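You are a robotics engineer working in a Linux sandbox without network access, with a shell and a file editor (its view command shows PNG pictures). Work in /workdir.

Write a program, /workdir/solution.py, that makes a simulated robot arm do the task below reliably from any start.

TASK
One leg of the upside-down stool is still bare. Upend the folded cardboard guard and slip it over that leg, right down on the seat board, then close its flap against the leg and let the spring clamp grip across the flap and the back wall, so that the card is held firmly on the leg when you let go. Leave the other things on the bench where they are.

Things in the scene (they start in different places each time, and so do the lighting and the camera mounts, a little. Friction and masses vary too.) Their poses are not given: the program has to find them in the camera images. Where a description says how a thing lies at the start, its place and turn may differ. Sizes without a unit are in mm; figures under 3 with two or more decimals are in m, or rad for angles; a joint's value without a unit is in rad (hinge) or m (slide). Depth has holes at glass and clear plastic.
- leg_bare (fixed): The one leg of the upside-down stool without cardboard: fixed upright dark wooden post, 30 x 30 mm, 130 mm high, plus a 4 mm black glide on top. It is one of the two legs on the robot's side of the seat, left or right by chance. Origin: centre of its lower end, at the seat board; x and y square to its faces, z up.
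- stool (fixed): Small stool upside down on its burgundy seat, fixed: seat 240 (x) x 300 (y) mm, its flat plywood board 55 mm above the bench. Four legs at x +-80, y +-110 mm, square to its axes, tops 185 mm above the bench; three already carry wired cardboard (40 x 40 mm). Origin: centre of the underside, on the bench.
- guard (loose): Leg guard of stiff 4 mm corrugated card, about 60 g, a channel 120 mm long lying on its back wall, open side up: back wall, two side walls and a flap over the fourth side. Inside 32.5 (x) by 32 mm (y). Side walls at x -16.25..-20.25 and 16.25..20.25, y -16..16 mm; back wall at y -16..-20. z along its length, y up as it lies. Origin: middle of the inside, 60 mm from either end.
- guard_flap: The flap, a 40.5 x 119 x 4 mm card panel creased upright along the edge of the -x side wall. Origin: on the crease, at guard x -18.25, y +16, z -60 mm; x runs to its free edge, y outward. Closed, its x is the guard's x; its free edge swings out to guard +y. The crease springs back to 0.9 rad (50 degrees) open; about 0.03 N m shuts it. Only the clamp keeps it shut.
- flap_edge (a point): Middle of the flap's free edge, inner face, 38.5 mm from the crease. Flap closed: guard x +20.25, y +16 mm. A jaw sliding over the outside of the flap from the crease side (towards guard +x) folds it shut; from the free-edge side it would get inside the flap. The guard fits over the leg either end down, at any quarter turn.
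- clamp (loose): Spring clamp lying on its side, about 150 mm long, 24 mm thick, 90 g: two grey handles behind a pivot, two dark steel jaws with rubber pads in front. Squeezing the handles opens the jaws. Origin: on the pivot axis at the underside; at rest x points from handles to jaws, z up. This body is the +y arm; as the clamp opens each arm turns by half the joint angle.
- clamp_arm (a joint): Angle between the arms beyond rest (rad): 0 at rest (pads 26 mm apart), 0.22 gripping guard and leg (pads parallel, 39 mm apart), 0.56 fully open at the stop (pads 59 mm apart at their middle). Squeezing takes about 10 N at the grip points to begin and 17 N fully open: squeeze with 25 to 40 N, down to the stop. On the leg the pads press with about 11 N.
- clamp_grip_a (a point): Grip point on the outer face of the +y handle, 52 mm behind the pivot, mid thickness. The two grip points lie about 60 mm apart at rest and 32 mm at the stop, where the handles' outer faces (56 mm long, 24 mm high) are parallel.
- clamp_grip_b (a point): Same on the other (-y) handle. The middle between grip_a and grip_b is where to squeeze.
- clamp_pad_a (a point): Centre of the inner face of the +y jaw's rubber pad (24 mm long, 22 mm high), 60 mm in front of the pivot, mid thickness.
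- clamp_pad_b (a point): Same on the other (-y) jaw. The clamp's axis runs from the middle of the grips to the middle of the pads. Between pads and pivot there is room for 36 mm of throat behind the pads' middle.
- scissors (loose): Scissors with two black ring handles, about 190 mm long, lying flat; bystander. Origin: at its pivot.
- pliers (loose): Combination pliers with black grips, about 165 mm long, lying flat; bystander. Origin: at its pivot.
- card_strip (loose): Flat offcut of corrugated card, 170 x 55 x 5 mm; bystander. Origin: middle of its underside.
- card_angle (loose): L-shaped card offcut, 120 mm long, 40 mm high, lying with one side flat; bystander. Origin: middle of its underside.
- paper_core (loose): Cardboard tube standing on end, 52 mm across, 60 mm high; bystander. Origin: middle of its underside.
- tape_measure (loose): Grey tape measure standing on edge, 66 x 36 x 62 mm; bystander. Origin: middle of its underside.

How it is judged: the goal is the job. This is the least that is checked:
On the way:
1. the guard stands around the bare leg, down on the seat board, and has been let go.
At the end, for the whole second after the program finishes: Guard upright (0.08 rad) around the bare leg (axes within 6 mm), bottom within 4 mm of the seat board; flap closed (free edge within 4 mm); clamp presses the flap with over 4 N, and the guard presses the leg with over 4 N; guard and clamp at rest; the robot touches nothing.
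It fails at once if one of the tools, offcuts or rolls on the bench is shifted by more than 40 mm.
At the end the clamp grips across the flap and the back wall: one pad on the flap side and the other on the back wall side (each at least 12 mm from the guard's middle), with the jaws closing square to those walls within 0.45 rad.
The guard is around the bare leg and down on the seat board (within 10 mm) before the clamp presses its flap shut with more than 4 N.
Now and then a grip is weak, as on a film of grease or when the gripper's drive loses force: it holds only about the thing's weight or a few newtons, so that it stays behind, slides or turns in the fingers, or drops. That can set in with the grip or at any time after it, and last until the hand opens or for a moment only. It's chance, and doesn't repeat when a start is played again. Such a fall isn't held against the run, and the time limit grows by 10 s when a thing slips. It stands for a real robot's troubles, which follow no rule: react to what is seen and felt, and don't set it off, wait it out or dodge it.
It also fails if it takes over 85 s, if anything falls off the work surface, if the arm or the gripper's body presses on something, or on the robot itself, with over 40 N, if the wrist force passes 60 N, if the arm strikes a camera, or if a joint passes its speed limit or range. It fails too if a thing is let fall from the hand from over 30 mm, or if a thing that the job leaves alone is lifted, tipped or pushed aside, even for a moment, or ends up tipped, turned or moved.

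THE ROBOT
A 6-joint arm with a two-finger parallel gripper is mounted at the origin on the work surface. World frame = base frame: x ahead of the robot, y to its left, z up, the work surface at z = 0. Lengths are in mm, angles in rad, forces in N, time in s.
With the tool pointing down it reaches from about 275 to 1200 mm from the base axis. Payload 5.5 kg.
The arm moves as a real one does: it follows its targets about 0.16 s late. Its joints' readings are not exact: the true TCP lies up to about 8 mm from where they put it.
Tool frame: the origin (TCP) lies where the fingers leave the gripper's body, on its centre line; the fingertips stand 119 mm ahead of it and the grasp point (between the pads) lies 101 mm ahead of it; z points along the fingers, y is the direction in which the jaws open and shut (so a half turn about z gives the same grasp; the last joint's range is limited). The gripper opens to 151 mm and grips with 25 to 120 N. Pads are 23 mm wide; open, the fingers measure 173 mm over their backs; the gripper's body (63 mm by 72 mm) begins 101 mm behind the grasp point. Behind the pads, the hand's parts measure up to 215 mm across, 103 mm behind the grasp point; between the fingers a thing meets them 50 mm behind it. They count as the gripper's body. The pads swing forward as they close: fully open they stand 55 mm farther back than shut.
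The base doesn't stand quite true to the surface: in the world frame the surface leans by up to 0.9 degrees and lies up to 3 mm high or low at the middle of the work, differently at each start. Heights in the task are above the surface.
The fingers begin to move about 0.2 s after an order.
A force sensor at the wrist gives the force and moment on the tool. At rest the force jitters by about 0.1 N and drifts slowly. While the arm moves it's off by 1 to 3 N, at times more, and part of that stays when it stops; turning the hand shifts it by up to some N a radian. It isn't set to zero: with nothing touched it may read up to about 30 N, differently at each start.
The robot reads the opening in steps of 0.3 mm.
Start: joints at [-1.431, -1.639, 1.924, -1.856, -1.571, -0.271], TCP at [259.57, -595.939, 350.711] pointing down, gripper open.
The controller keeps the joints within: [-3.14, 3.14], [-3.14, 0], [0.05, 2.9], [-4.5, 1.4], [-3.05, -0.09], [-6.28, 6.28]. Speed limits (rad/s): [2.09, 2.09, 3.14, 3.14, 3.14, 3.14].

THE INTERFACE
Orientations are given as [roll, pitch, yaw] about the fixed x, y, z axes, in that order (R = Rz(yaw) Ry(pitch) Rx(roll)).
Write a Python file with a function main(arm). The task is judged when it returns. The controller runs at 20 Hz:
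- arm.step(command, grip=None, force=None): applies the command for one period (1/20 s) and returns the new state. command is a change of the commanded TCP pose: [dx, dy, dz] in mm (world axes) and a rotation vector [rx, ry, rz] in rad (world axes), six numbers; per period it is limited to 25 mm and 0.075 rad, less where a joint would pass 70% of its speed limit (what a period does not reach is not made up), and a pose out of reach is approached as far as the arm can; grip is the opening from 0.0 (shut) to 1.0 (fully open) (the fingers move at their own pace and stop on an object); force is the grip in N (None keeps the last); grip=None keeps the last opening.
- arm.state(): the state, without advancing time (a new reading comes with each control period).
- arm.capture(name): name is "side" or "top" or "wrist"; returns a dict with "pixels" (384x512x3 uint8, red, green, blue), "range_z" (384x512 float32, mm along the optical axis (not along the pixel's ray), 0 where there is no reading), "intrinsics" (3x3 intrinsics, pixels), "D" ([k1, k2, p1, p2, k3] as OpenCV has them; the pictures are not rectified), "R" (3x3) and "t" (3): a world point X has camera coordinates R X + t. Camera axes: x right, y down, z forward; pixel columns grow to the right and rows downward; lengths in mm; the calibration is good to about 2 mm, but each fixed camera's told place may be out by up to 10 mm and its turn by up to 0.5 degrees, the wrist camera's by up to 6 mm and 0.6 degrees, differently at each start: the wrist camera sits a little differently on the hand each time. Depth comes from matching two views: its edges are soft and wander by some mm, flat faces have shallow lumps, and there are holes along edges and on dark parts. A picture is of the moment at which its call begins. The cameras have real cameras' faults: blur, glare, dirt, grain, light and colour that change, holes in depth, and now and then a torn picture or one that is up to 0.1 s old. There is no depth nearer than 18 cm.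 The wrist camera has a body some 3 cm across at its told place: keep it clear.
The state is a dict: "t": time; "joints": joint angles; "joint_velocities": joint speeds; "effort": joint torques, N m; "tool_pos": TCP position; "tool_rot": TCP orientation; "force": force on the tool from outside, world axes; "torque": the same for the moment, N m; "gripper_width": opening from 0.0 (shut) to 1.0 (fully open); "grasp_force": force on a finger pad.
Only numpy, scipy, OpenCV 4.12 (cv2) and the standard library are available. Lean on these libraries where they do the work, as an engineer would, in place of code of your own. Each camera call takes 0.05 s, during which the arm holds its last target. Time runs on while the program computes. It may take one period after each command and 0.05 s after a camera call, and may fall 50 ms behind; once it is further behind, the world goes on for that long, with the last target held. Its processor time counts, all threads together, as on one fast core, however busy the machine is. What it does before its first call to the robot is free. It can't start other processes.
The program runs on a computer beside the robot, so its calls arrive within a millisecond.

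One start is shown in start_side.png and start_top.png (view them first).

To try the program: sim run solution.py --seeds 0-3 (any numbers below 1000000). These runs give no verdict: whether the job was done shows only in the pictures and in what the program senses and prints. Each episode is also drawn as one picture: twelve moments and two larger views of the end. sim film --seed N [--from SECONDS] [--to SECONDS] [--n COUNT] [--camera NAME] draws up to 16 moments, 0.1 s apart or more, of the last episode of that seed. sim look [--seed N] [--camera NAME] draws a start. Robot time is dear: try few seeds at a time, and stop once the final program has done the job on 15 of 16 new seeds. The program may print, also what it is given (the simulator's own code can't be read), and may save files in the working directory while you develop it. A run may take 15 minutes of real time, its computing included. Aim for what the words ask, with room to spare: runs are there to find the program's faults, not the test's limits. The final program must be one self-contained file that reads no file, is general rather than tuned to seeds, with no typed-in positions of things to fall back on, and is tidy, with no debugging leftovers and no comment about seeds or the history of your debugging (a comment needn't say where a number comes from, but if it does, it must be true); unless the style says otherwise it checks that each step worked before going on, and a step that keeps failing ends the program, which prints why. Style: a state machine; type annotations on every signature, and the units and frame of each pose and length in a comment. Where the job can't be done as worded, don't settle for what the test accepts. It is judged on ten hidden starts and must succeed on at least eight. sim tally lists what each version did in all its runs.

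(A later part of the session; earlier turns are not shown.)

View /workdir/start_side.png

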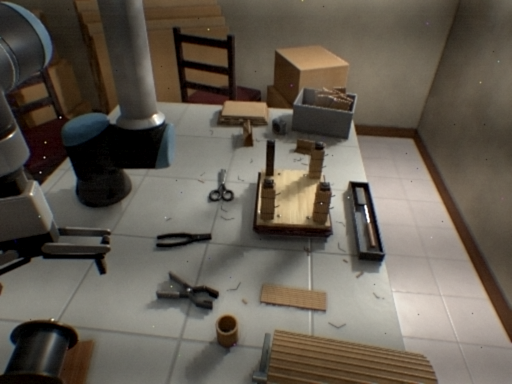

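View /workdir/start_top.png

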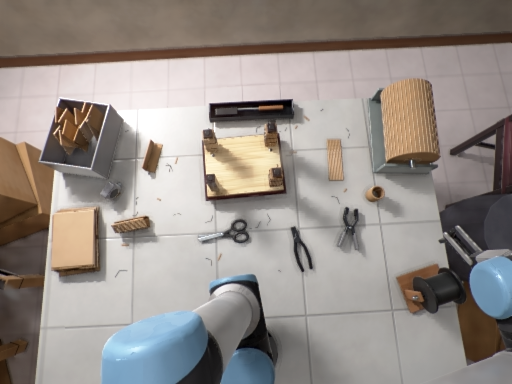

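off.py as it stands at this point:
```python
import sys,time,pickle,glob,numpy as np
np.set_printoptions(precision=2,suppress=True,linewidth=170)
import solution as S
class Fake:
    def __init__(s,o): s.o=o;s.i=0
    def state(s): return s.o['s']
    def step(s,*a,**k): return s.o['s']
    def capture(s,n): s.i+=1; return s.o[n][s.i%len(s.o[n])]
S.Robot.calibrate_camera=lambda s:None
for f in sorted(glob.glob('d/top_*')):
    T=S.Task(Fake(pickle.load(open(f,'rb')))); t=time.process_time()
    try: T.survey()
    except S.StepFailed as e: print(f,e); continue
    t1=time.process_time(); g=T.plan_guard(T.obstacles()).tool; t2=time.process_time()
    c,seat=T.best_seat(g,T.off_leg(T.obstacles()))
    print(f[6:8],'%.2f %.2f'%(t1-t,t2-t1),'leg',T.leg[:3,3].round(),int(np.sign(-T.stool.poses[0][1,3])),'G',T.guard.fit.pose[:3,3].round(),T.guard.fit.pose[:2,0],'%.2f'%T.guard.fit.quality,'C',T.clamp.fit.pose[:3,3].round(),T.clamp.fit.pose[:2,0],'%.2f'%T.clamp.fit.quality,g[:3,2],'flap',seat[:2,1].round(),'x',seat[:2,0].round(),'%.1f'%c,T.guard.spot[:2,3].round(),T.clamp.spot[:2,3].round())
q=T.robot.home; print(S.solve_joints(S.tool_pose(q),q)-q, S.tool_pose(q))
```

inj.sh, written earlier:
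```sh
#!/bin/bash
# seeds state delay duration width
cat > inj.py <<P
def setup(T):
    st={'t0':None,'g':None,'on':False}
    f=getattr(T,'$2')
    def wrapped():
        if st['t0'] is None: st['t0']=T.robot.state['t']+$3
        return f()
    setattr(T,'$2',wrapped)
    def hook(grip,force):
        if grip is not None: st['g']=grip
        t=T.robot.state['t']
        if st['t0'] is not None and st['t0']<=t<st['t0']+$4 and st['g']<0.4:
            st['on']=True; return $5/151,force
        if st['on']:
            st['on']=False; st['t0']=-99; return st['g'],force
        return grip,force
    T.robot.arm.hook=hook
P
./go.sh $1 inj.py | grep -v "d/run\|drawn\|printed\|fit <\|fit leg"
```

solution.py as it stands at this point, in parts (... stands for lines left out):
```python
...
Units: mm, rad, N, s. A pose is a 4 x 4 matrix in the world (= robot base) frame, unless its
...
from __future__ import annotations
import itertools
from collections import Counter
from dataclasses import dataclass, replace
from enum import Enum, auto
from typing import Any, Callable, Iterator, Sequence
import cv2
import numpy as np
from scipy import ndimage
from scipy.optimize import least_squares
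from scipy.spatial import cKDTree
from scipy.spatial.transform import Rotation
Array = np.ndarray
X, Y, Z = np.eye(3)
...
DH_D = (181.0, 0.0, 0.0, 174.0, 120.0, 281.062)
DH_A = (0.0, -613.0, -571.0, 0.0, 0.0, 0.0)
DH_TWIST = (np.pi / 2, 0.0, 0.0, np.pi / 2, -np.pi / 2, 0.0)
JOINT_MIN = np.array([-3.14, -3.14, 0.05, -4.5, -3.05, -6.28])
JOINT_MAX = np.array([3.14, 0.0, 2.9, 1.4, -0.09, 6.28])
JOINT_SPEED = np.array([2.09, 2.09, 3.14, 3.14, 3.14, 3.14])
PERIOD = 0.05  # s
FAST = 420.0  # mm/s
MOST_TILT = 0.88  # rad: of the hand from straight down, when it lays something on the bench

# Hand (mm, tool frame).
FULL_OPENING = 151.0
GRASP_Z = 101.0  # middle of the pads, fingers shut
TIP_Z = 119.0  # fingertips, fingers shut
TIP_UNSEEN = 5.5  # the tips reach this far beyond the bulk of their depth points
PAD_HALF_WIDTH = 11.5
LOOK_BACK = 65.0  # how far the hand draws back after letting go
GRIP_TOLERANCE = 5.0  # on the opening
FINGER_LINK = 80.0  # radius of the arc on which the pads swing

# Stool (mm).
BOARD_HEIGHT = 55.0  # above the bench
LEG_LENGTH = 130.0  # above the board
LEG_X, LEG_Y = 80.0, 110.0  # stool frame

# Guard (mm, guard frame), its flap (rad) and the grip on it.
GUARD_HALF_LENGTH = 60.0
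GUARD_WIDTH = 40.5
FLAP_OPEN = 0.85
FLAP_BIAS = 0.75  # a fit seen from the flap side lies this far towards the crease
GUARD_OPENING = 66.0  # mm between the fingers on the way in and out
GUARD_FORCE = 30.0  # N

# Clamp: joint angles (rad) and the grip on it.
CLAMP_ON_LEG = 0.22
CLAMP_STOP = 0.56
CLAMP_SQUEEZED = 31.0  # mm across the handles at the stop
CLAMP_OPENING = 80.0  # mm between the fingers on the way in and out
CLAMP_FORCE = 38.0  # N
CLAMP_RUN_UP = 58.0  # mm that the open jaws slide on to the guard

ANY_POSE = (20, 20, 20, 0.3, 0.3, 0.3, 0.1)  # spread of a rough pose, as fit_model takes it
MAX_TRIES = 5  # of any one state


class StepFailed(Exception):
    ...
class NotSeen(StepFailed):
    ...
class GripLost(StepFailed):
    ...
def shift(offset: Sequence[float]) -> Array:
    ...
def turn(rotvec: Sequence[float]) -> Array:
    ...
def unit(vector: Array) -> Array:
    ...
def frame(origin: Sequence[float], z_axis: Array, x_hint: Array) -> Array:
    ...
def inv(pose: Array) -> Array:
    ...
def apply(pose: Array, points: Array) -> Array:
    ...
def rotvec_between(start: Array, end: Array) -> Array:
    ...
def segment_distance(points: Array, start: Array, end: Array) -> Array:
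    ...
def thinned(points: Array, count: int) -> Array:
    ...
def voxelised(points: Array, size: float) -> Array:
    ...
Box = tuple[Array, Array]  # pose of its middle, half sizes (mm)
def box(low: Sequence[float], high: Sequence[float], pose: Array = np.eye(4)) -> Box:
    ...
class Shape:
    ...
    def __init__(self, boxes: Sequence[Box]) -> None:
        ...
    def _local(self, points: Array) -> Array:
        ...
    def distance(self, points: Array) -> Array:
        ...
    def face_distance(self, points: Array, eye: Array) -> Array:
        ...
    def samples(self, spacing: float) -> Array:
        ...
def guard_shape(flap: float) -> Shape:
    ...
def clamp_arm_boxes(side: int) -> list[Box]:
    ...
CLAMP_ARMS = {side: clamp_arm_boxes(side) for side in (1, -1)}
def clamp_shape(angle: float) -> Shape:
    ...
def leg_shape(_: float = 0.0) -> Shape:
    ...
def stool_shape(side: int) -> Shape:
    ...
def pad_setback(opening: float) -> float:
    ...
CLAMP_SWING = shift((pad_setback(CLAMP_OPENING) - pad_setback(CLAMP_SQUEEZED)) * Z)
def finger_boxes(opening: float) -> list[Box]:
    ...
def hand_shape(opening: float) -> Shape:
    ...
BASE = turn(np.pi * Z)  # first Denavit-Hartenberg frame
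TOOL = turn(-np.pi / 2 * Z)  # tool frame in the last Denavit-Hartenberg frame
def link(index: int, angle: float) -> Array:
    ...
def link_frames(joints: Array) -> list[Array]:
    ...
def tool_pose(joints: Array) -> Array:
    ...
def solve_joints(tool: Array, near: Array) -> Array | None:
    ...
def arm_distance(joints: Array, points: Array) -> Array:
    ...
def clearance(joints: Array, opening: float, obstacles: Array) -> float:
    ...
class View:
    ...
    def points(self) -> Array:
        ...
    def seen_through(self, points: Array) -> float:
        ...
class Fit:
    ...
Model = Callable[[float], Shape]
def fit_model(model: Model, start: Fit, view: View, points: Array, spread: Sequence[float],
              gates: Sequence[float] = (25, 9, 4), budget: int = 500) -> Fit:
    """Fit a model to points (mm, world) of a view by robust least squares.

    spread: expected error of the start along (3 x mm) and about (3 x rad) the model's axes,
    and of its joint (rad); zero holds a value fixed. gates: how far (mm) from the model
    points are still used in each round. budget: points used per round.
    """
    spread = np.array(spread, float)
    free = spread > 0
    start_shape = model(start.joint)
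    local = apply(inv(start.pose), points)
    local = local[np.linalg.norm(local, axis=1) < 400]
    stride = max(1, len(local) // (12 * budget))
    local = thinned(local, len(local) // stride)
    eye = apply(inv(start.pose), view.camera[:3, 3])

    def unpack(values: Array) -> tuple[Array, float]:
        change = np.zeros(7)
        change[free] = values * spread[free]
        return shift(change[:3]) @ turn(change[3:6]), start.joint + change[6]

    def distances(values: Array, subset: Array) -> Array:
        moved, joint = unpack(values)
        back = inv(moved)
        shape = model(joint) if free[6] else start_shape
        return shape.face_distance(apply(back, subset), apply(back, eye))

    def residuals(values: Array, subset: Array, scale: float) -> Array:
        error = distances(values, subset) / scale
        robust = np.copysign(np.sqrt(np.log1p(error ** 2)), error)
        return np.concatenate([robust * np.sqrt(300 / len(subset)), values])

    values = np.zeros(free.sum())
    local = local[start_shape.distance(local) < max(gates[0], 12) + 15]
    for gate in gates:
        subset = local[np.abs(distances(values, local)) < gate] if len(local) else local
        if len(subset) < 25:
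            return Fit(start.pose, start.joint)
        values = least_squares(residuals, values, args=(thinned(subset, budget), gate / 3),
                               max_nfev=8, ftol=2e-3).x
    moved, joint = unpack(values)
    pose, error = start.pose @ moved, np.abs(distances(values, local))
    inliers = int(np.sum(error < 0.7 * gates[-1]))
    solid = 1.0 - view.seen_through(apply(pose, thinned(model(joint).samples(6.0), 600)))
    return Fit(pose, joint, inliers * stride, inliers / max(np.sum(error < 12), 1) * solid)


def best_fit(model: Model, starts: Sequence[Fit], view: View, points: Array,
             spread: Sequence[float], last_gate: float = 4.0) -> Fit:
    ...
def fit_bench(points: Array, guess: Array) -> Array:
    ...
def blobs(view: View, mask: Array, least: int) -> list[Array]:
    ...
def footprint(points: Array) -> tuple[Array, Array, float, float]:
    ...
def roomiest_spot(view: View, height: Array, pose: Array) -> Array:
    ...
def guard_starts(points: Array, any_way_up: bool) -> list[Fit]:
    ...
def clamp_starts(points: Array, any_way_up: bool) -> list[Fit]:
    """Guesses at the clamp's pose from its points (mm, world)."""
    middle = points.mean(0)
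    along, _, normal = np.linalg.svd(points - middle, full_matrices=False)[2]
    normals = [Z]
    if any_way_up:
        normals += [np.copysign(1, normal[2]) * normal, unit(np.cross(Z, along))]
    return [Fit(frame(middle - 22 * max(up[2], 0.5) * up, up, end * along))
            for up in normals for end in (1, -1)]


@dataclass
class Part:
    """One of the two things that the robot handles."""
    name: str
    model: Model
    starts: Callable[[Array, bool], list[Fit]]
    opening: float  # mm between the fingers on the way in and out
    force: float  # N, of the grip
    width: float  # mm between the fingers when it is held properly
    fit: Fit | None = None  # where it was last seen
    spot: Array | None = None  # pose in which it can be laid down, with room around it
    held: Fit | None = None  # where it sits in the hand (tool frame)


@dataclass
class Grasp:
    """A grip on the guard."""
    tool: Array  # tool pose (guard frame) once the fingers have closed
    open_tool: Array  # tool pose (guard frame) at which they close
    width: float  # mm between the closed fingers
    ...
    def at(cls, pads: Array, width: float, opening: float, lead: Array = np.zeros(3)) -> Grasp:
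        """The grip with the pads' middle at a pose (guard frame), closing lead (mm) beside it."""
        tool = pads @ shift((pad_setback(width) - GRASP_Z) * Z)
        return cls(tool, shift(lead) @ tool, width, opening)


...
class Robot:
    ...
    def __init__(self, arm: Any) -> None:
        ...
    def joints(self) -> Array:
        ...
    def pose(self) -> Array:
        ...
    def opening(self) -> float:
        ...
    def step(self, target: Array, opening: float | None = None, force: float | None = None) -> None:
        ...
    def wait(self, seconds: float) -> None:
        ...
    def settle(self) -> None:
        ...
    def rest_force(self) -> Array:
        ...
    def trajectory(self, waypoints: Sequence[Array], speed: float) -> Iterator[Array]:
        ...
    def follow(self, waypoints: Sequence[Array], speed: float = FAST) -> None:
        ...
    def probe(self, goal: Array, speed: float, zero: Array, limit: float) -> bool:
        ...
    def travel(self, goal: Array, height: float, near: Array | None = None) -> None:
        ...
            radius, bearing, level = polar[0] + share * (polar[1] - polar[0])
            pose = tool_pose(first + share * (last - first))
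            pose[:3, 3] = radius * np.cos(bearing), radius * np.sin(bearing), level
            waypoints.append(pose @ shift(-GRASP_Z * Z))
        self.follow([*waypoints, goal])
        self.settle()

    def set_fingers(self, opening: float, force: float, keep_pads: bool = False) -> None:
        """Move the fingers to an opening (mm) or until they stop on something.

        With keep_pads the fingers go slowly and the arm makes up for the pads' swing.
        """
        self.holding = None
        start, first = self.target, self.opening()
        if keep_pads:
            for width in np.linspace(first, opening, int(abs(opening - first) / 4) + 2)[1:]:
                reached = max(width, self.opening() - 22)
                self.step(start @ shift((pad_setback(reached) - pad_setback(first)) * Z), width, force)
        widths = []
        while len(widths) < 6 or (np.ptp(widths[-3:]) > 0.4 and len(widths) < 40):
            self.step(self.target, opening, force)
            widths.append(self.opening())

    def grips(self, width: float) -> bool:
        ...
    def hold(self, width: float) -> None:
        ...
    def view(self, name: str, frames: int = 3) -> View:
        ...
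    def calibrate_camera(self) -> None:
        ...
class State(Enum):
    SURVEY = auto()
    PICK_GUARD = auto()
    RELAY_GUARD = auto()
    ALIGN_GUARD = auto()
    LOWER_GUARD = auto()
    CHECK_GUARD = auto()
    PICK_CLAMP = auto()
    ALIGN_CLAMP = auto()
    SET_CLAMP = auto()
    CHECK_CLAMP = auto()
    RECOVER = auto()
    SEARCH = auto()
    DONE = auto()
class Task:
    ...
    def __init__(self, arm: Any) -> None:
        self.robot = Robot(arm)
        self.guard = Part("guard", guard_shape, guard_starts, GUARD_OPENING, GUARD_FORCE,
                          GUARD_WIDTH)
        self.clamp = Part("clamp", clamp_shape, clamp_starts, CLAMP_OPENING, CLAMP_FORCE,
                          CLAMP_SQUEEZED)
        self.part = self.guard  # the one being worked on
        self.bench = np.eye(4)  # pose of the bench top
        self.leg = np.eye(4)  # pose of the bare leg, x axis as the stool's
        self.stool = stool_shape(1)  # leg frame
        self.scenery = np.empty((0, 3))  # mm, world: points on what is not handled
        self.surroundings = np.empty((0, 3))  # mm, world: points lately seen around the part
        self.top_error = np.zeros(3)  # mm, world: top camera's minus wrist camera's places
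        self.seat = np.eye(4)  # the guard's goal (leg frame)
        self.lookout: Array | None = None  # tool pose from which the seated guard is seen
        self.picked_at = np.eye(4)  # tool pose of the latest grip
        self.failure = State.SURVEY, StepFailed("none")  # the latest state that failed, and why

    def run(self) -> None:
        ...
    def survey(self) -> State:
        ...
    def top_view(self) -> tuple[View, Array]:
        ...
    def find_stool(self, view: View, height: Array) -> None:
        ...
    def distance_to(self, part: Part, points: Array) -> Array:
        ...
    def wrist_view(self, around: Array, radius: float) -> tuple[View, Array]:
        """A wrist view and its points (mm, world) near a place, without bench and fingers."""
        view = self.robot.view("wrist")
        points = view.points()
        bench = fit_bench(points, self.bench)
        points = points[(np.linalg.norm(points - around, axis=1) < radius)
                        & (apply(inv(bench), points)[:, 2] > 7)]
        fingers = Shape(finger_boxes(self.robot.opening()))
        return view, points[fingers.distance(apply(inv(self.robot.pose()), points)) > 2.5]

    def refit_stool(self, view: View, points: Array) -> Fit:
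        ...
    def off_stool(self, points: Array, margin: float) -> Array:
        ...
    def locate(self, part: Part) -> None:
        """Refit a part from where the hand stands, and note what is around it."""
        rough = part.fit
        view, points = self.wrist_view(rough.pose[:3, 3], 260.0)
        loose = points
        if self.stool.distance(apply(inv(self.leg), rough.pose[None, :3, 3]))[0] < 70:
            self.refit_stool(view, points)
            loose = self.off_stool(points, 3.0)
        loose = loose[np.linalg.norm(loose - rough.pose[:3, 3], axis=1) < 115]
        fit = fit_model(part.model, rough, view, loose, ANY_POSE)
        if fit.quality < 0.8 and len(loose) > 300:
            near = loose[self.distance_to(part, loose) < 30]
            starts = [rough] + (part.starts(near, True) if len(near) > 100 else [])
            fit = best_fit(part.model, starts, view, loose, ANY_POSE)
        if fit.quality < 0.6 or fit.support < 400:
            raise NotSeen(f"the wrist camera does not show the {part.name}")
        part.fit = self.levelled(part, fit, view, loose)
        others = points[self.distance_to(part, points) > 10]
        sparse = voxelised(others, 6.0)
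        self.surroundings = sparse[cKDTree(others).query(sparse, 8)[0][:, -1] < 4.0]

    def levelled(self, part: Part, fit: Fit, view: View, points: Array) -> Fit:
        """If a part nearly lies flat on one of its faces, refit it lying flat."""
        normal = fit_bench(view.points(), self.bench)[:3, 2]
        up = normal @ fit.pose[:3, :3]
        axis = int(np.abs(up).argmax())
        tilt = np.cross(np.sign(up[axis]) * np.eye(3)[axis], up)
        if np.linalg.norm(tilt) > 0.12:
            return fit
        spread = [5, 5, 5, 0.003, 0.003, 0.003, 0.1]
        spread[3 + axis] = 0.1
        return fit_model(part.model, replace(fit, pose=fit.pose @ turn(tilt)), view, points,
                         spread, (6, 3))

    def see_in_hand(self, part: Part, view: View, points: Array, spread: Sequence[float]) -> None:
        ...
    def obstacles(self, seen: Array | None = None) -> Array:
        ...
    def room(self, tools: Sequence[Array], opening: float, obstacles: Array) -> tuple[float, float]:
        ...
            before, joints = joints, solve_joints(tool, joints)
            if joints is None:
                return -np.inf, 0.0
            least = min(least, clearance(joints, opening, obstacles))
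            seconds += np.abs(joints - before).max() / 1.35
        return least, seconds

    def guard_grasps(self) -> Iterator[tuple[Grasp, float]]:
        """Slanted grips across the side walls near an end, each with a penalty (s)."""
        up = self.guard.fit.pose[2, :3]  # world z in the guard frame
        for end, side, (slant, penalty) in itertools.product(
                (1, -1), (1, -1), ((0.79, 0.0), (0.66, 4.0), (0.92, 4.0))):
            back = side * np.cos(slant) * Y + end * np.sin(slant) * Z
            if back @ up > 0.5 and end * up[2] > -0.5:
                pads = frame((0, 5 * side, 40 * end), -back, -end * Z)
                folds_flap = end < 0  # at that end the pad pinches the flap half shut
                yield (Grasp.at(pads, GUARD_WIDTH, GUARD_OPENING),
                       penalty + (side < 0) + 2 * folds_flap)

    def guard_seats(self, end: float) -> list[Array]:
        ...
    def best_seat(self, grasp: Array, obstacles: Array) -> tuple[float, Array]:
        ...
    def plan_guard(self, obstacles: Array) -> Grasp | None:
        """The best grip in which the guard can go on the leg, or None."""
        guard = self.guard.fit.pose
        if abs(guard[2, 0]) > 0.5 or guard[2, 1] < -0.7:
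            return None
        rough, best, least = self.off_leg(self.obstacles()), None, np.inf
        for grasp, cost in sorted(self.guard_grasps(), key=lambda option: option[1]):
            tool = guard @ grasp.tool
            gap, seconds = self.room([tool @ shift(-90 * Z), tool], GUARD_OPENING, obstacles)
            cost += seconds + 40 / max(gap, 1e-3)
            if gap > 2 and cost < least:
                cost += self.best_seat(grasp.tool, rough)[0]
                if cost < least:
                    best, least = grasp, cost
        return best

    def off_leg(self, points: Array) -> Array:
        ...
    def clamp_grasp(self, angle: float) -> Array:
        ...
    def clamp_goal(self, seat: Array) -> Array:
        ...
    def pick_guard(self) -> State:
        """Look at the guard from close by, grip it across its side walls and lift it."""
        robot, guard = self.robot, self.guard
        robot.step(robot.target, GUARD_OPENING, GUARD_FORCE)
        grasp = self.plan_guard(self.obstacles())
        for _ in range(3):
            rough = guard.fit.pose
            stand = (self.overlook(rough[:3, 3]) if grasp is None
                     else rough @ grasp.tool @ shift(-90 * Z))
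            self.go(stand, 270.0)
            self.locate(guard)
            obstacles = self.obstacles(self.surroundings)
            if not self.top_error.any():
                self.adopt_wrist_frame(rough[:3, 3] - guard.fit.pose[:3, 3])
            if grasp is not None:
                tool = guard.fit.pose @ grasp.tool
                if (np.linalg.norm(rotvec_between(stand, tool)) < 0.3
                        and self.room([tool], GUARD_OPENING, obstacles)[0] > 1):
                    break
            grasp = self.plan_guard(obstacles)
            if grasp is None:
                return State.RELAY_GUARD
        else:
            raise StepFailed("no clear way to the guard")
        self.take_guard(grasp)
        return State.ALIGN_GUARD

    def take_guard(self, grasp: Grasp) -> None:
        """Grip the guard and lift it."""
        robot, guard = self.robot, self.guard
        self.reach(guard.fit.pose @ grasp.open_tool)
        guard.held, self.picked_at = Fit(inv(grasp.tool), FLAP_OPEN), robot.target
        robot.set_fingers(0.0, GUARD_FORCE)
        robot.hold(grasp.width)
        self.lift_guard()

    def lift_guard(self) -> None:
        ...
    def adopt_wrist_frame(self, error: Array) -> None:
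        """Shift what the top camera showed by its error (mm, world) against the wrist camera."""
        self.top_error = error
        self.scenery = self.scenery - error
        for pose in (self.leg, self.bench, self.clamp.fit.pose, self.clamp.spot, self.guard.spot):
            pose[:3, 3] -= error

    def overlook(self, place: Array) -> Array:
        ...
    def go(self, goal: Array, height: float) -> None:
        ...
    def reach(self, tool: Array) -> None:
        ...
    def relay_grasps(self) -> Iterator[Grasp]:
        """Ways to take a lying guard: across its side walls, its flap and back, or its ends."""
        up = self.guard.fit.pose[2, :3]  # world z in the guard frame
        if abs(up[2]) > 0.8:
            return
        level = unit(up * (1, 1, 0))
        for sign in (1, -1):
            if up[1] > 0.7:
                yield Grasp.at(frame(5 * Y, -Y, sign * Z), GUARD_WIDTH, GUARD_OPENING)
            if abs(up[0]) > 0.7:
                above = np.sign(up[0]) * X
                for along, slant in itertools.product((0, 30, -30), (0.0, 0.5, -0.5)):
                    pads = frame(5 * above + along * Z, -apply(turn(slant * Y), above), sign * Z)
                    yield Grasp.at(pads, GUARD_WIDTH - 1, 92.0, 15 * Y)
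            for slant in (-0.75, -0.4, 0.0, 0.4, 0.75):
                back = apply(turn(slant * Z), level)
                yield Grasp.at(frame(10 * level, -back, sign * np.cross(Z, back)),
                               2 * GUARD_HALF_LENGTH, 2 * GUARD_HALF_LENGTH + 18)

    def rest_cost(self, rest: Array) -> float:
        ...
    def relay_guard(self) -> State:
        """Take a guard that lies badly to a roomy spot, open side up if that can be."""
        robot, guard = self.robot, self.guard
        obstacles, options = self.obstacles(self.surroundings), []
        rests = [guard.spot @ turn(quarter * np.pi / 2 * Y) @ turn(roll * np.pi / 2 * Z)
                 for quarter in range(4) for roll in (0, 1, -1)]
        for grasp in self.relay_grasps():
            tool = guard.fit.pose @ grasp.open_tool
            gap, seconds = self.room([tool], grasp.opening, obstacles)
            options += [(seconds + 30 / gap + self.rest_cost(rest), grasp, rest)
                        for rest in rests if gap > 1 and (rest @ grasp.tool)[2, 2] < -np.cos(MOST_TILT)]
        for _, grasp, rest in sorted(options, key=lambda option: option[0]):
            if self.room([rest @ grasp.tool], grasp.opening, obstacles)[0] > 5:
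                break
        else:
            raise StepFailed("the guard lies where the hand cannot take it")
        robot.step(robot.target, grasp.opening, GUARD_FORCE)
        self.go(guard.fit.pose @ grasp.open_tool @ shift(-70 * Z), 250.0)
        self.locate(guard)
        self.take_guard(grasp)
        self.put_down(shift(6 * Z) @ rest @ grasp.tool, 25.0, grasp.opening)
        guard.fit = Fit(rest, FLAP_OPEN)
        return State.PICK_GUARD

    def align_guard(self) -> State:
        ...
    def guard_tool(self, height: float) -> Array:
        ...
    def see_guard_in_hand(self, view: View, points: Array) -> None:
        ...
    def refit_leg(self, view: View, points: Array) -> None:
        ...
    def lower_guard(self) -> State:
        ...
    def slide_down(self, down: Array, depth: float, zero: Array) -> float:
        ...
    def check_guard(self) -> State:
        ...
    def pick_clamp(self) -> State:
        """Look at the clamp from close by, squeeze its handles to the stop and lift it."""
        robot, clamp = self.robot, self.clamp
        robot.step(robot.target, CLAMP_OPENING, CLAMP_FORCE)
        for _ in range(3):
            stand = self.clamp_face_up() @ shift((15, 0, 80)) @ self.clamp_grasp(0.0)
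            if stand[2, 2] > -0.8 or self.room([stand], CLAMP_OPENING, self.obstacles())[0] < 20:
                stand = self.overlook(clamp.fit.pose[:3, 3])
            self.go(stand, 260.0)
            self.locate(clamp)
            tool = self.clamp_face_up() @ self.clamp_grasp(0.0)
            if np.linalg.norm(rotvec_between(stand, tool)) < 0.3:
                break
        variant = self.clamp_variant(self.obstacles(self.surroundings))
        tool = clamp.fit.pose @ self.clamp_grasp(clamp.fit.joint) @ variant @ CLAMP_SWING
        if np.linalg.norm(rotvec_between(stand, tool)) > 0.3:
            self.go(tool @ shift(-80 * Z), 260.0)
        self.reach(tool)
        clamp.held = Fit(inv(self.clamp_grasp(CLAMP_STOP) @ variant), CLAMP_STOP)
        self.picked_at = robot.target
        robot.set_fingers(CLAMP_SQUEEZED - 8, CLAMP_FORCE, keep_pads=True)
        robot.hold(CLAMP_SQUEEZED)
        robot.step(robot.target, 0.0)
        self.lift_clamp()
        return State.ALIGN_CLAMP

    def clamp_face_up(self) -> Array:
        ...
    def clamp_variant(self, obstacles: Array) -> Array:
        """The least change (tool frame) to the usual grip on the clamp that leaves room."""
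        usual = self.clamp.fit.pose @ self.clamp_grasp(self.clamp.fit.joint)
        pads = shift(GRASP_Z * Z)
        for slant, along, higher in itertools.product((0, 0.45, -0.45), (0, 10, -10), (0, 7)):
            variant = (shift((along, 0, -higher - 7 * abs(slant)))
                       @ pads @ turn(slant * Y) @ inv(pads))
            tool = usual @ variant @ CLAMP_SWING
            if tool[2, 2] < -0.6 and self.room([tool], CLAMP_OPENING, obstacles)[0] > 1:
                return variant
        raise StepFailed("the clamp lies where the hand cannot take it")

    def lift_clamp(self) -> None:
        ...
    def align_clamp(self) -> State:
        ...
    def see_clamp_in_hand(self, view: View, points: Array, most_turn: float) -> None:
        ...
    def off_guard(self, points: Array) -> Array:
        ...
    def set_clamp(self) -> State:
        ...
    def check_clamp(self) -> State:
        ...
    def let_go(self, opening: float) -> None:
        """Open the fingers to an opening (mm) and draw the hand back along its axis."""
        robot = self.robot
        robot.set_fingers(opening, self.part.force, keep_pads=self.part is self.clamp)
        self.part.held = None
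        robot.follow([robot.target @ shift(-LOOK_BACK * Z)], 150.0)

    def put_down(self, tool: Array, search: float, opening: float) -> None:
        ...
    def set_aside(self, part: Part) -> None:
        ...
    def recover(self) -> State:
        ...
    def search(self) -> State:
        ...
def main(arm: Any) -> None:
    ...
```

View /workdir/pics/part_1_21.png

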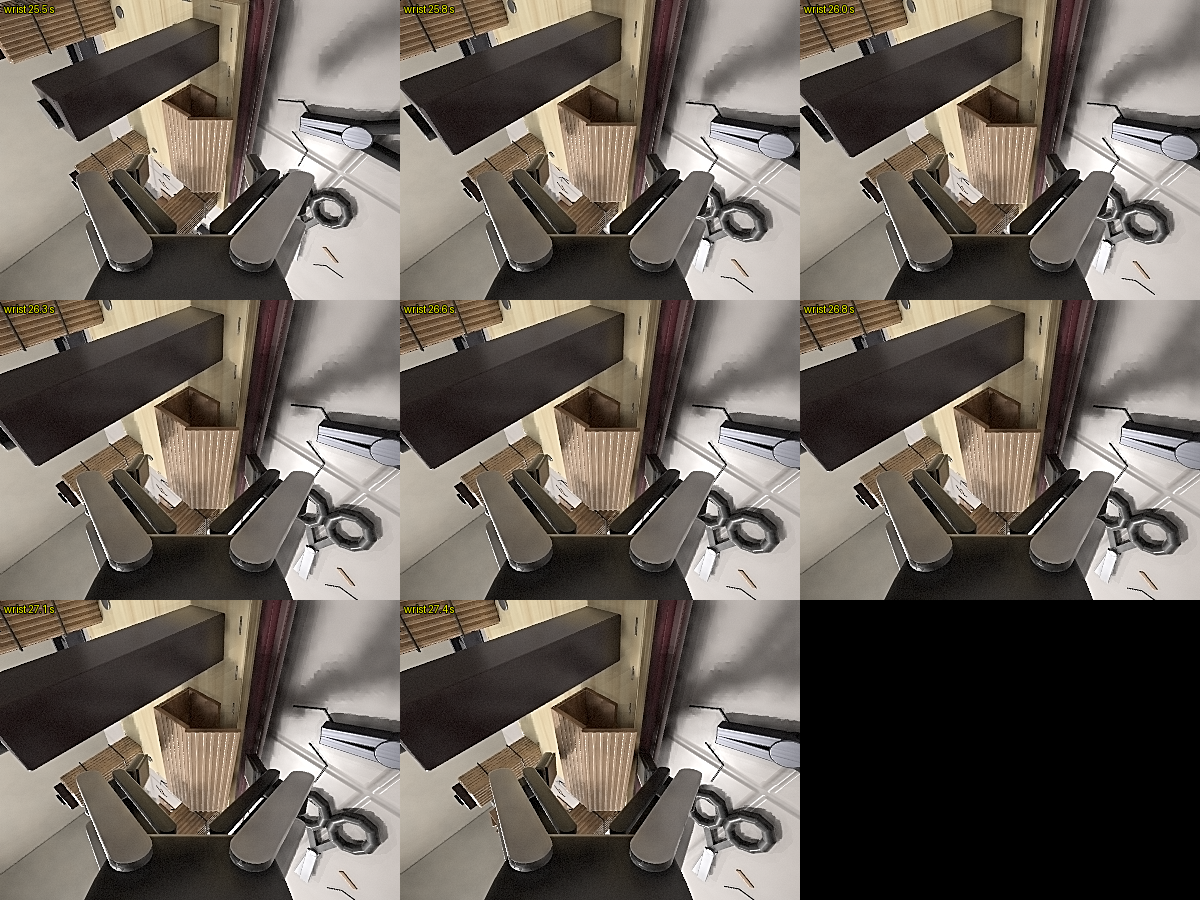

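```bash
cd /workdir; python3 - <<'E'
s=open('solution.py').read()
def rep(a,b):
    global s
    assert a in s,a
    s=s.replace(a,b)
def between(a,b,new):
    global s
    i=s.index(a); j=s.index(b,i); s=s[:i]+new+s[j:]
rep("GUARD_FORCE = 30.0","GUARD_FORCE = 27.0"); rep("CLAMP_FORCE = 38.0","CLAMP_FORCE = 35.0")
between("    def set_fingers","    def grips",'''    def set_fingers(self, opening: float, force: float) -> None:
        """Move the fingers to an opening (mm), or until they stop on something, with force (N)."""
        self.holding = None
        widths = []
        while len(widths) < 6 or (np.ptp(widths[-3:]) > 0.4 and len(widths) < 40):
            self.step(self.target, opening, force)
            widths.append(self.opening())

    def ease_fingers(self, opening: float, force: float) -> None:
        """Move the fingers slowly to an opening (mm) while the arm makes up for the pads' swing."""
        self.holding = None
        start, first = self.target, self.opening()
        for width in np.linspace(first, opening, int(abs(opening - first) / 4) + 2)[1:]:
            reached = max(width, self.opening() - 22)  # in case the fingers stop early
            self.step(start @ shift((pad_setback(reached) - pad_setback(first)) * Z), width, force)

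    def close_on(self, width: float, force: float) -> None:
        """Grip something width (mm) across with force (N), and check that it is held."""
        self.ease_fingers(width, force)
        self.set_fingers(0.0, force)
        self.hold(width)

''')
rep('''        robot.set_fingers(0.0, GUARD_FORCE)
        robot.hold(grasp.width)
''','''        robot.close_on(grasp.width, GUARD_FORCE)
''')
rep('''        robot.set_fingers(CLAMP_SQUEEZED - 8, CLAMP_FORCE, keep_pads=True)
        robot.hold(CLAMP_SQUEEZED)
        robot.step(robot.target, 0.0)
''','''        robot.close_on(CLAMP_SQUEEZED, CLAMP_FORCE)
''')
rep('''        robot.set_fingers(opening, self.part.force, keep_pads=self.part is self.clamp)
''','''        if self.part is self.clamp and robot.opening() > 2:
            robot.ease_fingers(min(opening, 62.0), CLAMP_FORCE)
        robot.set_fingers(opening, self.part.force)
''')
rep('''        tool = pads @ shift((pad_setback(width) - GRASP_Z) * Z)
        return cls(tool, shift(lead) @ tool, width, opening)
''','''        closed, opened = (pads @ shift((pad_setback(each) - GRASP_Z) * Z)
                          for each in (width, opening))
        return cls(closed, shift(lead) @ opened, width, opening)
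''')
rep("at which they close\n","from which they close\n")
rep("inliers / max(np.sum(error < 12), 1) * solid)","inliers / max(np.sum(error < 2 * gates[-1] + 1), 1) * solid)")
rep("rough.pose[None, :3, 3]))[0] < 70","rough.pose[None, :3, 3]))[0] < 100")
rep('''        return fit_model(part.model, replace(fit, pose=fit.pose @ turn(tilt)), view, points,
                         spread, (6, 3))
''','''        flat = fit_model(part.model, replace(fit, pose=fit.pose @ turn(tilt)), view, points,
                         spread, (6, 4))
        return flat if flat.support > 0.96 * fit.support else fit
''')
rep('''        normal = fit_bench(view.points(), self.bench)[:3, 2]
        up = normal @ fit.pose[:3, :3]
''','''        up = self.bench[:3, 2] @ fit.pose[:3, :3]
''')
rep('''        bench = fit_bench(points, self.bench)
        points = points[(np.linalg.norm(points - around, axis=1) < radius)
                        & (apply(inv(bench), points)[:, 2] > 7)]
''','''        self.bench = fit_bench(points, self.bench)
        points = points[(np.linalg.norm(points - around, axis=1) < radius)
                        & (apply(inv(self.bench), points)[:, 2] > 7)]
''')
rep("(self.leg, self.bench, self.clamp.fit.pose,","(self.leg, self.clamp.fit.pose,")
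rep("# pose of the bench top\n","# pose of the bench top, as last seen\n")
rep('''    def guard_grasps(self)''','''    def can_close(self, tool: Array, opening: float, width: float) -> bool:
        """Whether the fingers miss bench and stool as they close (mm) from an open tool pose."""
        tip = TIP_Z - pad_setback(opening)
        swept = Shape([box((-PAD_HALF_WIDTH, side * width / 2, tip - 40),
                           (PAD_HALF_WIDTH, side * (opening / 2 + 11), tip)) for side in (1, -1)])
        points = apply(tool, swept.samples(15.0))
        return bool(apply(inv(self.bench), points)[:, 2].min() > 1
                    and self.stool.distance(apply(inv(self.leg), points)).min() > 1)

    def grasp_room(self, grasp: Grasp, obstacles: Array) -> tuple[float, float]:
        """Least clearance (mm) on the way into a grip on the guard, and the time (s) to there."""
        tool = self.guard.fit.pose @ grasp.open_tool
        if not self.can_close(tool, grasp.opening, grasp.width):
            return -np.inf, 0.0
        return self.room([tool @ shift(-STAND_OFF * Z), tool], grasp.opening, obstacles)

    def guard_grasps(self)''')
rep('''            tool = guard @ grasp.tool
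            gap, seconds = self.room([tool @ shift(-90 * Z), tool], GUARD_OPENING, obstacles)
''','''            gap, seconds = self.grasp_room(grasp, obstacles)
''')
rep("grasp.tool @ shift(-90 * Z))","grasp.open_tool @ shift(-STAND_OFF * Z))")
rep("grasp.open_tool @ shift(-70 * Z)","grasp.open_tool @ shift(-STAND_OFF * Z)")
rep("tool @ shift(-80 * Z)","tool @ shift(-STAND_OFF * Z)")
rep("LOOK_BACK = ","STAND_OFF = 90.0  # how far short of a grip the hand stops to look\nLOOK_BACK = ")
rep('''            if grasp is not None:
                tool = guard.fit.pose @ grasp.tool
                if (np.linalg.norm(rotvec_between(stand, tool)) < 0.3
                        and self.room([tool], GUARD_OPENING, obstacles)[0] > 1):
                    break
''','''            if (grasp is not None and self.grasp_room(grasp, obstacles)[0] > 1
                    and np.linalg.norm(rotvec_between(stand, guard.fit.pose @ grasp.tool)) < 0.3):
                break
''')
rep('''            tool = guard.fit.pose @ grasp.open_tool
            gap, seconds = self.room([tool], grasp.opening, obstacles)
''','''            gap, seconds = self.grasp_room(grasp, obstacles)
''')
rep('''        self.locate(guard)
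        self.take_guard(grasp)
''','''        self.locate(guard)
        if self.grasp_room(grasp, self.obstacles(self.surroundings))[0] <= 0:
            raise StepFailed("seen from close by, the fingers have no room")
        self.take_guard(grasp)
''')
rep('''            if tool[2, 2] < -0.6 and self.room([tool], CLAMP_OPENING, obstacles)[0] > 1:
''','''            if (tool[2, 2] < -0.6 and self.can_close(tool, CLAMP_OPENING, CLAMP_SQUEEZED)
                    and self.room([tool], CLAMP_OPENING, obstacles)[0] > 1):
''')
# standing or tilted guards lift off along the bench normal; the grip sits a little higher on offer
rep('''                yield Grasp.at(frame(5 * Y, -Y, sign * Z), GUARD_WIDTH, GUARD_OPENING)
''','''                yield Grasp.at(frame(5 * Y, -Y, sign * Z), GUARD_WIDTH, GUARD_OPENING)
''')
rep('''                for along, slant in itertools.product((0, 30, -30), (0.0, 0.5, -0.5)):
                    pads = frame(5 * above + along * Z, -apply(turn(slant * Y), above), sign * Z)
''','''                for along, slant, high in itertools.product((0, 35, -35), (0, 0.5, -0.5), (7, 18)):
                    pads = frame(high * above + along * Z, -apply(turn(slant * Y), above), sign * Z)
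''')
open('solution.py','w').write(s)
E
python3 off.py | cut -c1-12,35-65,120-230 | head -20;  ./inj.sh 21,36-38 align_guard 3.0 0.3 52
```

```text
00 0.59 0.12.] -1 G [430. 335.  32.] [0.95 0.   -0.7  -0.71] flap [-1.  0.] x [0. 1.] 3.4 [320. 387.] [ 382. -344.]
01 0.40 0.13-1 G [ 505. -324.   16.] [ 0.96  -0.7  -0.71] flap [-1.  0.] x [0. 1.] 2.8 [ 464. -247.] [369. 424.]
02 0.36 0.16.] -1 G [536. 344.  35.] [0.83 0.   -0.7  -0.71] flap [-1.  0.] x [0. 1.] 3.9 [517. 306.] [ 496. -292.]
03 0.35 0.111 G [481. 303.  17.] [ 0.94 -0. -0.7  -0.71] flap [0. 1.] x [1. 0.] 2.6 [377. 301.] [ 495. -302.]
04 0.43 0.15-1 G [ 442. -387.   18.] [0.93 -0.7  -0.71] flap [-1.  0.] x [0. 1.] 3.1 [ 495. -319.] [332. 400.]
05 0.35 0.131 G [ 461. -309.    6.] [ 1.    -0.7  -0.71] flap [0. 1.] x [1. 0.] 2.6 [ 525. -245.] [570. 304.]
seed 21: stopped at 85.00 s: out of time (85.0 s, 4.26 s of it while the program computed)
  peaks (forces smoothed over 0.04 s; joint_speed as a share of its limit): {'wrist_N': 11.33, 'joint_speed': 0.45}
      0.0 s  SURVEY
      0.9 s  PICK_GUARD
      7.9 s  ALIGN_GUARD
     11.4 s  ALIGN_GUARD failed: the grip gave way (opening 52 mm)
     11.4 s  RECOVER
     13.5 s  SEARCH
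     17.6 s  PICK_GUARD
     20.7 s  RELAY_GUARD
     35.6 s  PICK_GUARD
     37.9 s  RELAY_GUARD
     52.3 s  PICK_GUARD
     59.0 s  ALIGN_GUARD
     63.9 s  LOWER_GUARD
     69.3 s  CHECK_GUARD
     69.9 s  PICK_CLAMP
     78.1 s  ALIGN_CLAMP
     84.7 s  SET_CLAMP
    cam [ 1.84  1.25 -0.47] top [5.92 0.89 2.16] t 84.9583
seed 36: ran (89.12 s, 4.27 s of it while the program computed)
  peaks (forces smoothed over 0.04 s; joint_speed as a share of its limit): {'wrist_N': 14.51, 'joint_speed': 0.54}
      0.0 s  SURVEY
      1.0 s  PICK_GUARD
      8.0 s  ALIGN_GUARD
     11.7 s  ALIGN_GUARD failed: the grip gave way (opening 52 mm)
     11.7 s  RECOVER
     13.8 s  SEARCH
     17.8 s  PICK_GUARD
     20.6 s  RELAY_GUARD
     32.9 s  PICK_GUARD
     36.2 s  RELAY_GUARD
     50.6 s  PICK_GUARD
     57.7 s  ALIGN_GUARD
     62.7 s  LOWER_GUARD
     69.4 s  CHECK_GUARD
     69.9 s  PICK_CLAMP
     79.0 s  ALIGN_CLAMP
     83.1 s  SET_CLAMP
     86.4 s  CHECK_CLAMP
    FINAL 2.590543874643785 0.5529050747217118 1.3927465654320503 0.22977745616345588 [1.   0.01 0.01]
    Done: the guard is clamped on the leg.
    cam [0.76 2.95 3.12] top [ -0.26 -12.31   7.09] t 87.3167
seed 37: ran (83.71 s, 3.96 s of it while the program computed)
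  peaks (forces smoothed over 0.04 s; joint_speed as a share of its limit): {'wrist_N': 11.57, 'joint_speed': 0.58}
      0.0 s  SURVEY
      1.1 s  PICK_GUARD
     11.5 s  ALIGN_GUARD
     15.1 s  ALIGN_GUARD failed: the grip gave way (opening 52 mm)
     15.1 s  RECOVER
     17.1 s  SEARCH
     21.3 s  PICK_GUARD
     24.4 s  RELAY_GUARD
     39.5 s  PICK_GUARD
     53.6 s  ALIGN_GUARD
     58.9 s  LOWER_GUARD
     64.3 s  CHECK_GUARD
     64.9 s  PICK_CLAMP
     72.9 s  ALIGN_CLAMP
     77.6 s  SET_CLAMP
     80.9 s  CHECK_CLAMP
    FINAL 1.95573584918057 0.08731260421989212 -1.5724928594632779 0.22958763383763944 [ 1.   -0.01 -0.  ]
    Done: the guard is clamped on the leg.
    cam [-1.58 -0.27  3.63] top [4.06 6.55 5.76] t 81.8667
seed 38: ran (39.96 s, 1.51 s of it while the program computed)
  peaks (forces smoothed over 0.04 s; joint_speed as a share of its limit): {'wrist_N': 12.77, 'joint_speed': 0.43}
      0.0 s  SURVEY
      0.9 s  PICK_GUARD
      8.2 s  ALIGN_GUARD
     11.7 s  ALIGN_GUARD failed: the grip gave way (opening 46 mm)
     11.7 s  RECOVER
     13.7 s  SEARCH
     17.1 s  SEARCH failed: the top camera does not show the guard
     17.1 s  RECOVER
     17.9 s  CHECK_GUARD
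     21.4 s  PICK_CLAMP
     28.9 s  ALIGN_CLAMP
     34.0 s  SET_CLAMP
     37.3 s  CHECK_CLAMP
    FINAL 1.0312336396029025 0.019710686512740605 -0.45015568364553893 0.23995688000598606 [ 1.  0. -0.]
    Done: the guard is clamped on the leg.
    cam [-2.68  2.06 -2.19] top [10.7   9.98  5.34] t 38.2667
4 run
Traceback (most recent call last):
  File "/workdir/off.py", line 14, in <module>
    t1=time.process_time(); g=T.plan_guard(T.obstacles()).tool; t2=time.process_time()
                              ^^^^^^^^^^^^^^^^^^^^^^^^^^^^^^^^
AttributeError: 'NoneType' object has no attribute 'tool'
```

```bash
cd /workdir; python3 - <<'E'
s=open('solution.py').read()
def rep(a,b):
    global s
    assert a in s,a
    s=s.replace(a,b)
rep("agree\n\n\nModel","agree\n    close_up: bool = False  # whether it comes from the wrist camera, and is good to a mm or two\n\n\nModel")
rep("part.fit = self.levelled(part, fit, view, loose)","part.fit = replace(self.levelled(part, fit, view, loose), close_up=True)")
rep("        if not self.can_close(tool, grasp.opening, grasp.width):","        if self.guard.fit.close_up and not self.can_close(tool, grasp.opening, grasp.width):")
open('solution.py','w').write(s)
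E
python3 off.py | cut -c1-12,120-230 | head -20 | tail -14
cat > gf.py <<'E'
import sys,pickle,numpy as np
for seed in sys.argv[1:]:
    L=pickle.load(open('d/r%s.pkl'%seed,'rb')); g=1; out=[]; last=None;n=0
    for s,T,gr in L['steps']:
        if gr is not None: g=gr
        n=n+1 if g==0 else 0
        cur=(round(s['gripper_width']*151),round(s['grasp_force']))
        if n>8 and (last is None or abs(cur[0]-last[0])>1 or abs(cur[1]-last[1])>4): out.append('%.1f:w%d/f%d'%(s['t'],*cur)); last=cur
        if n==0: last=None
    print(seed,*out)
E
python3 gf.py 36 37 38 21 33 34 8 10 28 29 30 31 32 24 25 26 27
```

```text
06 0.64 0.21 -0.7  -0.71] flap [0. 1.] x [1. 0.] 2.5 [428. 367.] [ 301. -376.]
07 0.52 0.34.   -0.7  -0.71] flap [-1.  0.] x [0. 1.] 4.4 [408. 399.] [ 358. -357.]
08 0.59 0.21 -0.79 -0.61] flap [0. 1.] x [1. 0.] 2.9 [360. 323.] [ 476. -312.]
09 0.49 0.15   -0.7  -0.71] flap [0. 1.] x [1. 0.] 2.8 [500. 412.] [ 335. -381.]
10 0.59 0.33   -0.79 -0.61] flap [0. 1.] x [1. 0.] 3.0 [ 426. -299.] [329. 351.]
11 0.36 0.130.7  -0.71] flap [0. 1.] x [1. 0.] 2.3 [443. 411.] [ 361. -336.]
12 0.40 0.16-0.7  -0.71] flap [-1.  0.] x [0. 1.] 4.0 [492. 347.] [ 386. -297.]
13 0.42 0.12.   -0.7  -0.71] flap [-1.  0.] x [0. 1.] 3.3 [387. 358.] [ 401. -396.]
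14 0.43 0.16   -0.7  -0.71] flap [0. 1.] x [1. 0.] 2.7 [ 401. -284.] [442. 376.]
15 0.62 0.14   -0.7  -0.71] flap [0. 1.] x [1. 0.] 2.6 [358. 363.] [ 451. -349.]
16 0.41 0.14   -0.79  0.61] flap [ 0. -1.] x [1. 0.] 2.1 [394. 310.] [ 337. -389.]
17 0.34 0.09 -0.7  -0.71] flap [0. 1.] x [1. 0.] 2.9 [368. 372.] [ 342. -398.]
18 0.49 0.15 -0.7  -0.71] flap [0. 1.] x [1. 0.] 2.4 [489. 320.] [ 392. -361.]
19 0.58 0.14   -0.7  -0.71] flap [0. 1.] x [1. 0.] 2.3 [ 452. -326.] [350. 330.]
36 7.7:w40/f27 12.2:w14/f0 12.3:w6/f0 12.3:w0/f0 26.3:w119/f40 43.2:w119/f31 43.2:w120/f11 45.4:w119/f40 57.5:w40/f27 78.7:w30/f35
37 11.2:w40/f27 15.6:w14/f0 15.7:w6/f0 15.7:w0/f0 31.5:w119/f40 53.3:w40/f27 72.6:w30/f35
38 7.9:w40/f27 12.2:w14/f0 12.2:w6/f0 12.3:w0/f0 28.6:w30/f35
21 7.6:w40/f27 12.0:w14/f0 12.0:w6/f0 12.1:w0/f0 27.4:w38/f27 44.2:w119/f40 58.7:w40/f27 77.8:w30/f35
33 7.7:w40/f30 27.1:w30/f38 31.4:w30/f41 44.0:w30/f38
34 8.6:w40/f30 27.3:w30/f38 31.5:w30/f41 44.3:w30/f38
8 8.1:w40/f30 26.1:w30/f38 32.8:w37/f0 32.9:w29/f0 32.9:w21/f0 33.0:w13/f0 33.0:w5/f0 33.1:w0/f0 53.3:w31/f38
10 6.5:w40/f29 27.3:w30/f38 33.5:w37/f0 33.6:w29/f0 33.6:w21/f0 33.7:w13/f0 33.7:w5/f0 33.8:w0/f0 47.6:w30/f38
28 8.3:w40/f30 9.9:w40/f30 27.6:w30/f38
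29 7.4:w40/f30 9.0:w40/f30 21.4:w40/f30 39.9:w30/f38
30 7.0:w40/f30 8.6:w40/f30 15.4:w40/f35 21.1:w40/f30 39.2:w30/f38
31 7.1:w40/f30 15.3:w12/f0 15.3:w4/f0 15.4:w0/f0 24.9:w30/f38
32 7.3:w40/f30 15.4:w12/f0 15.4:w4/f0 15.5:w0/f0 25.1:w30/f38
24 7.4:w40/f30 26.6:w30/f38 29.2:w34/f0 29.2:w26/f0 29.3:w18/f0 29.3:w10/f0 29.4:w2/f0 29.4:w0/f0 42.3:w30/f38
25 6.5:w40/f29 27.2:w30/f38 29.7:w34/f0 29.8:w26/f0 29.8:w18/f0 29.9:w10/f0 29.9:w2/f0 30.0:w0/f0 41.8:w30/f38
26 7.7:w40/f30 26.4:w30/f38 29.0:w34/f0 29.0:w26/f0 29.1:w18/f0 29.1:w10/f0 29.2:w2/f0 29.2:w0/f0 43.6:w30/f38
27 7.7:w40/f30 25.9:w30/f38 28.5:w34/f0 28.5:w26/f0 28.6:w18/f0 28.6:w10/f0 28.7:w2/f0 28.7:w0/f0 40.6:w30/f39
```

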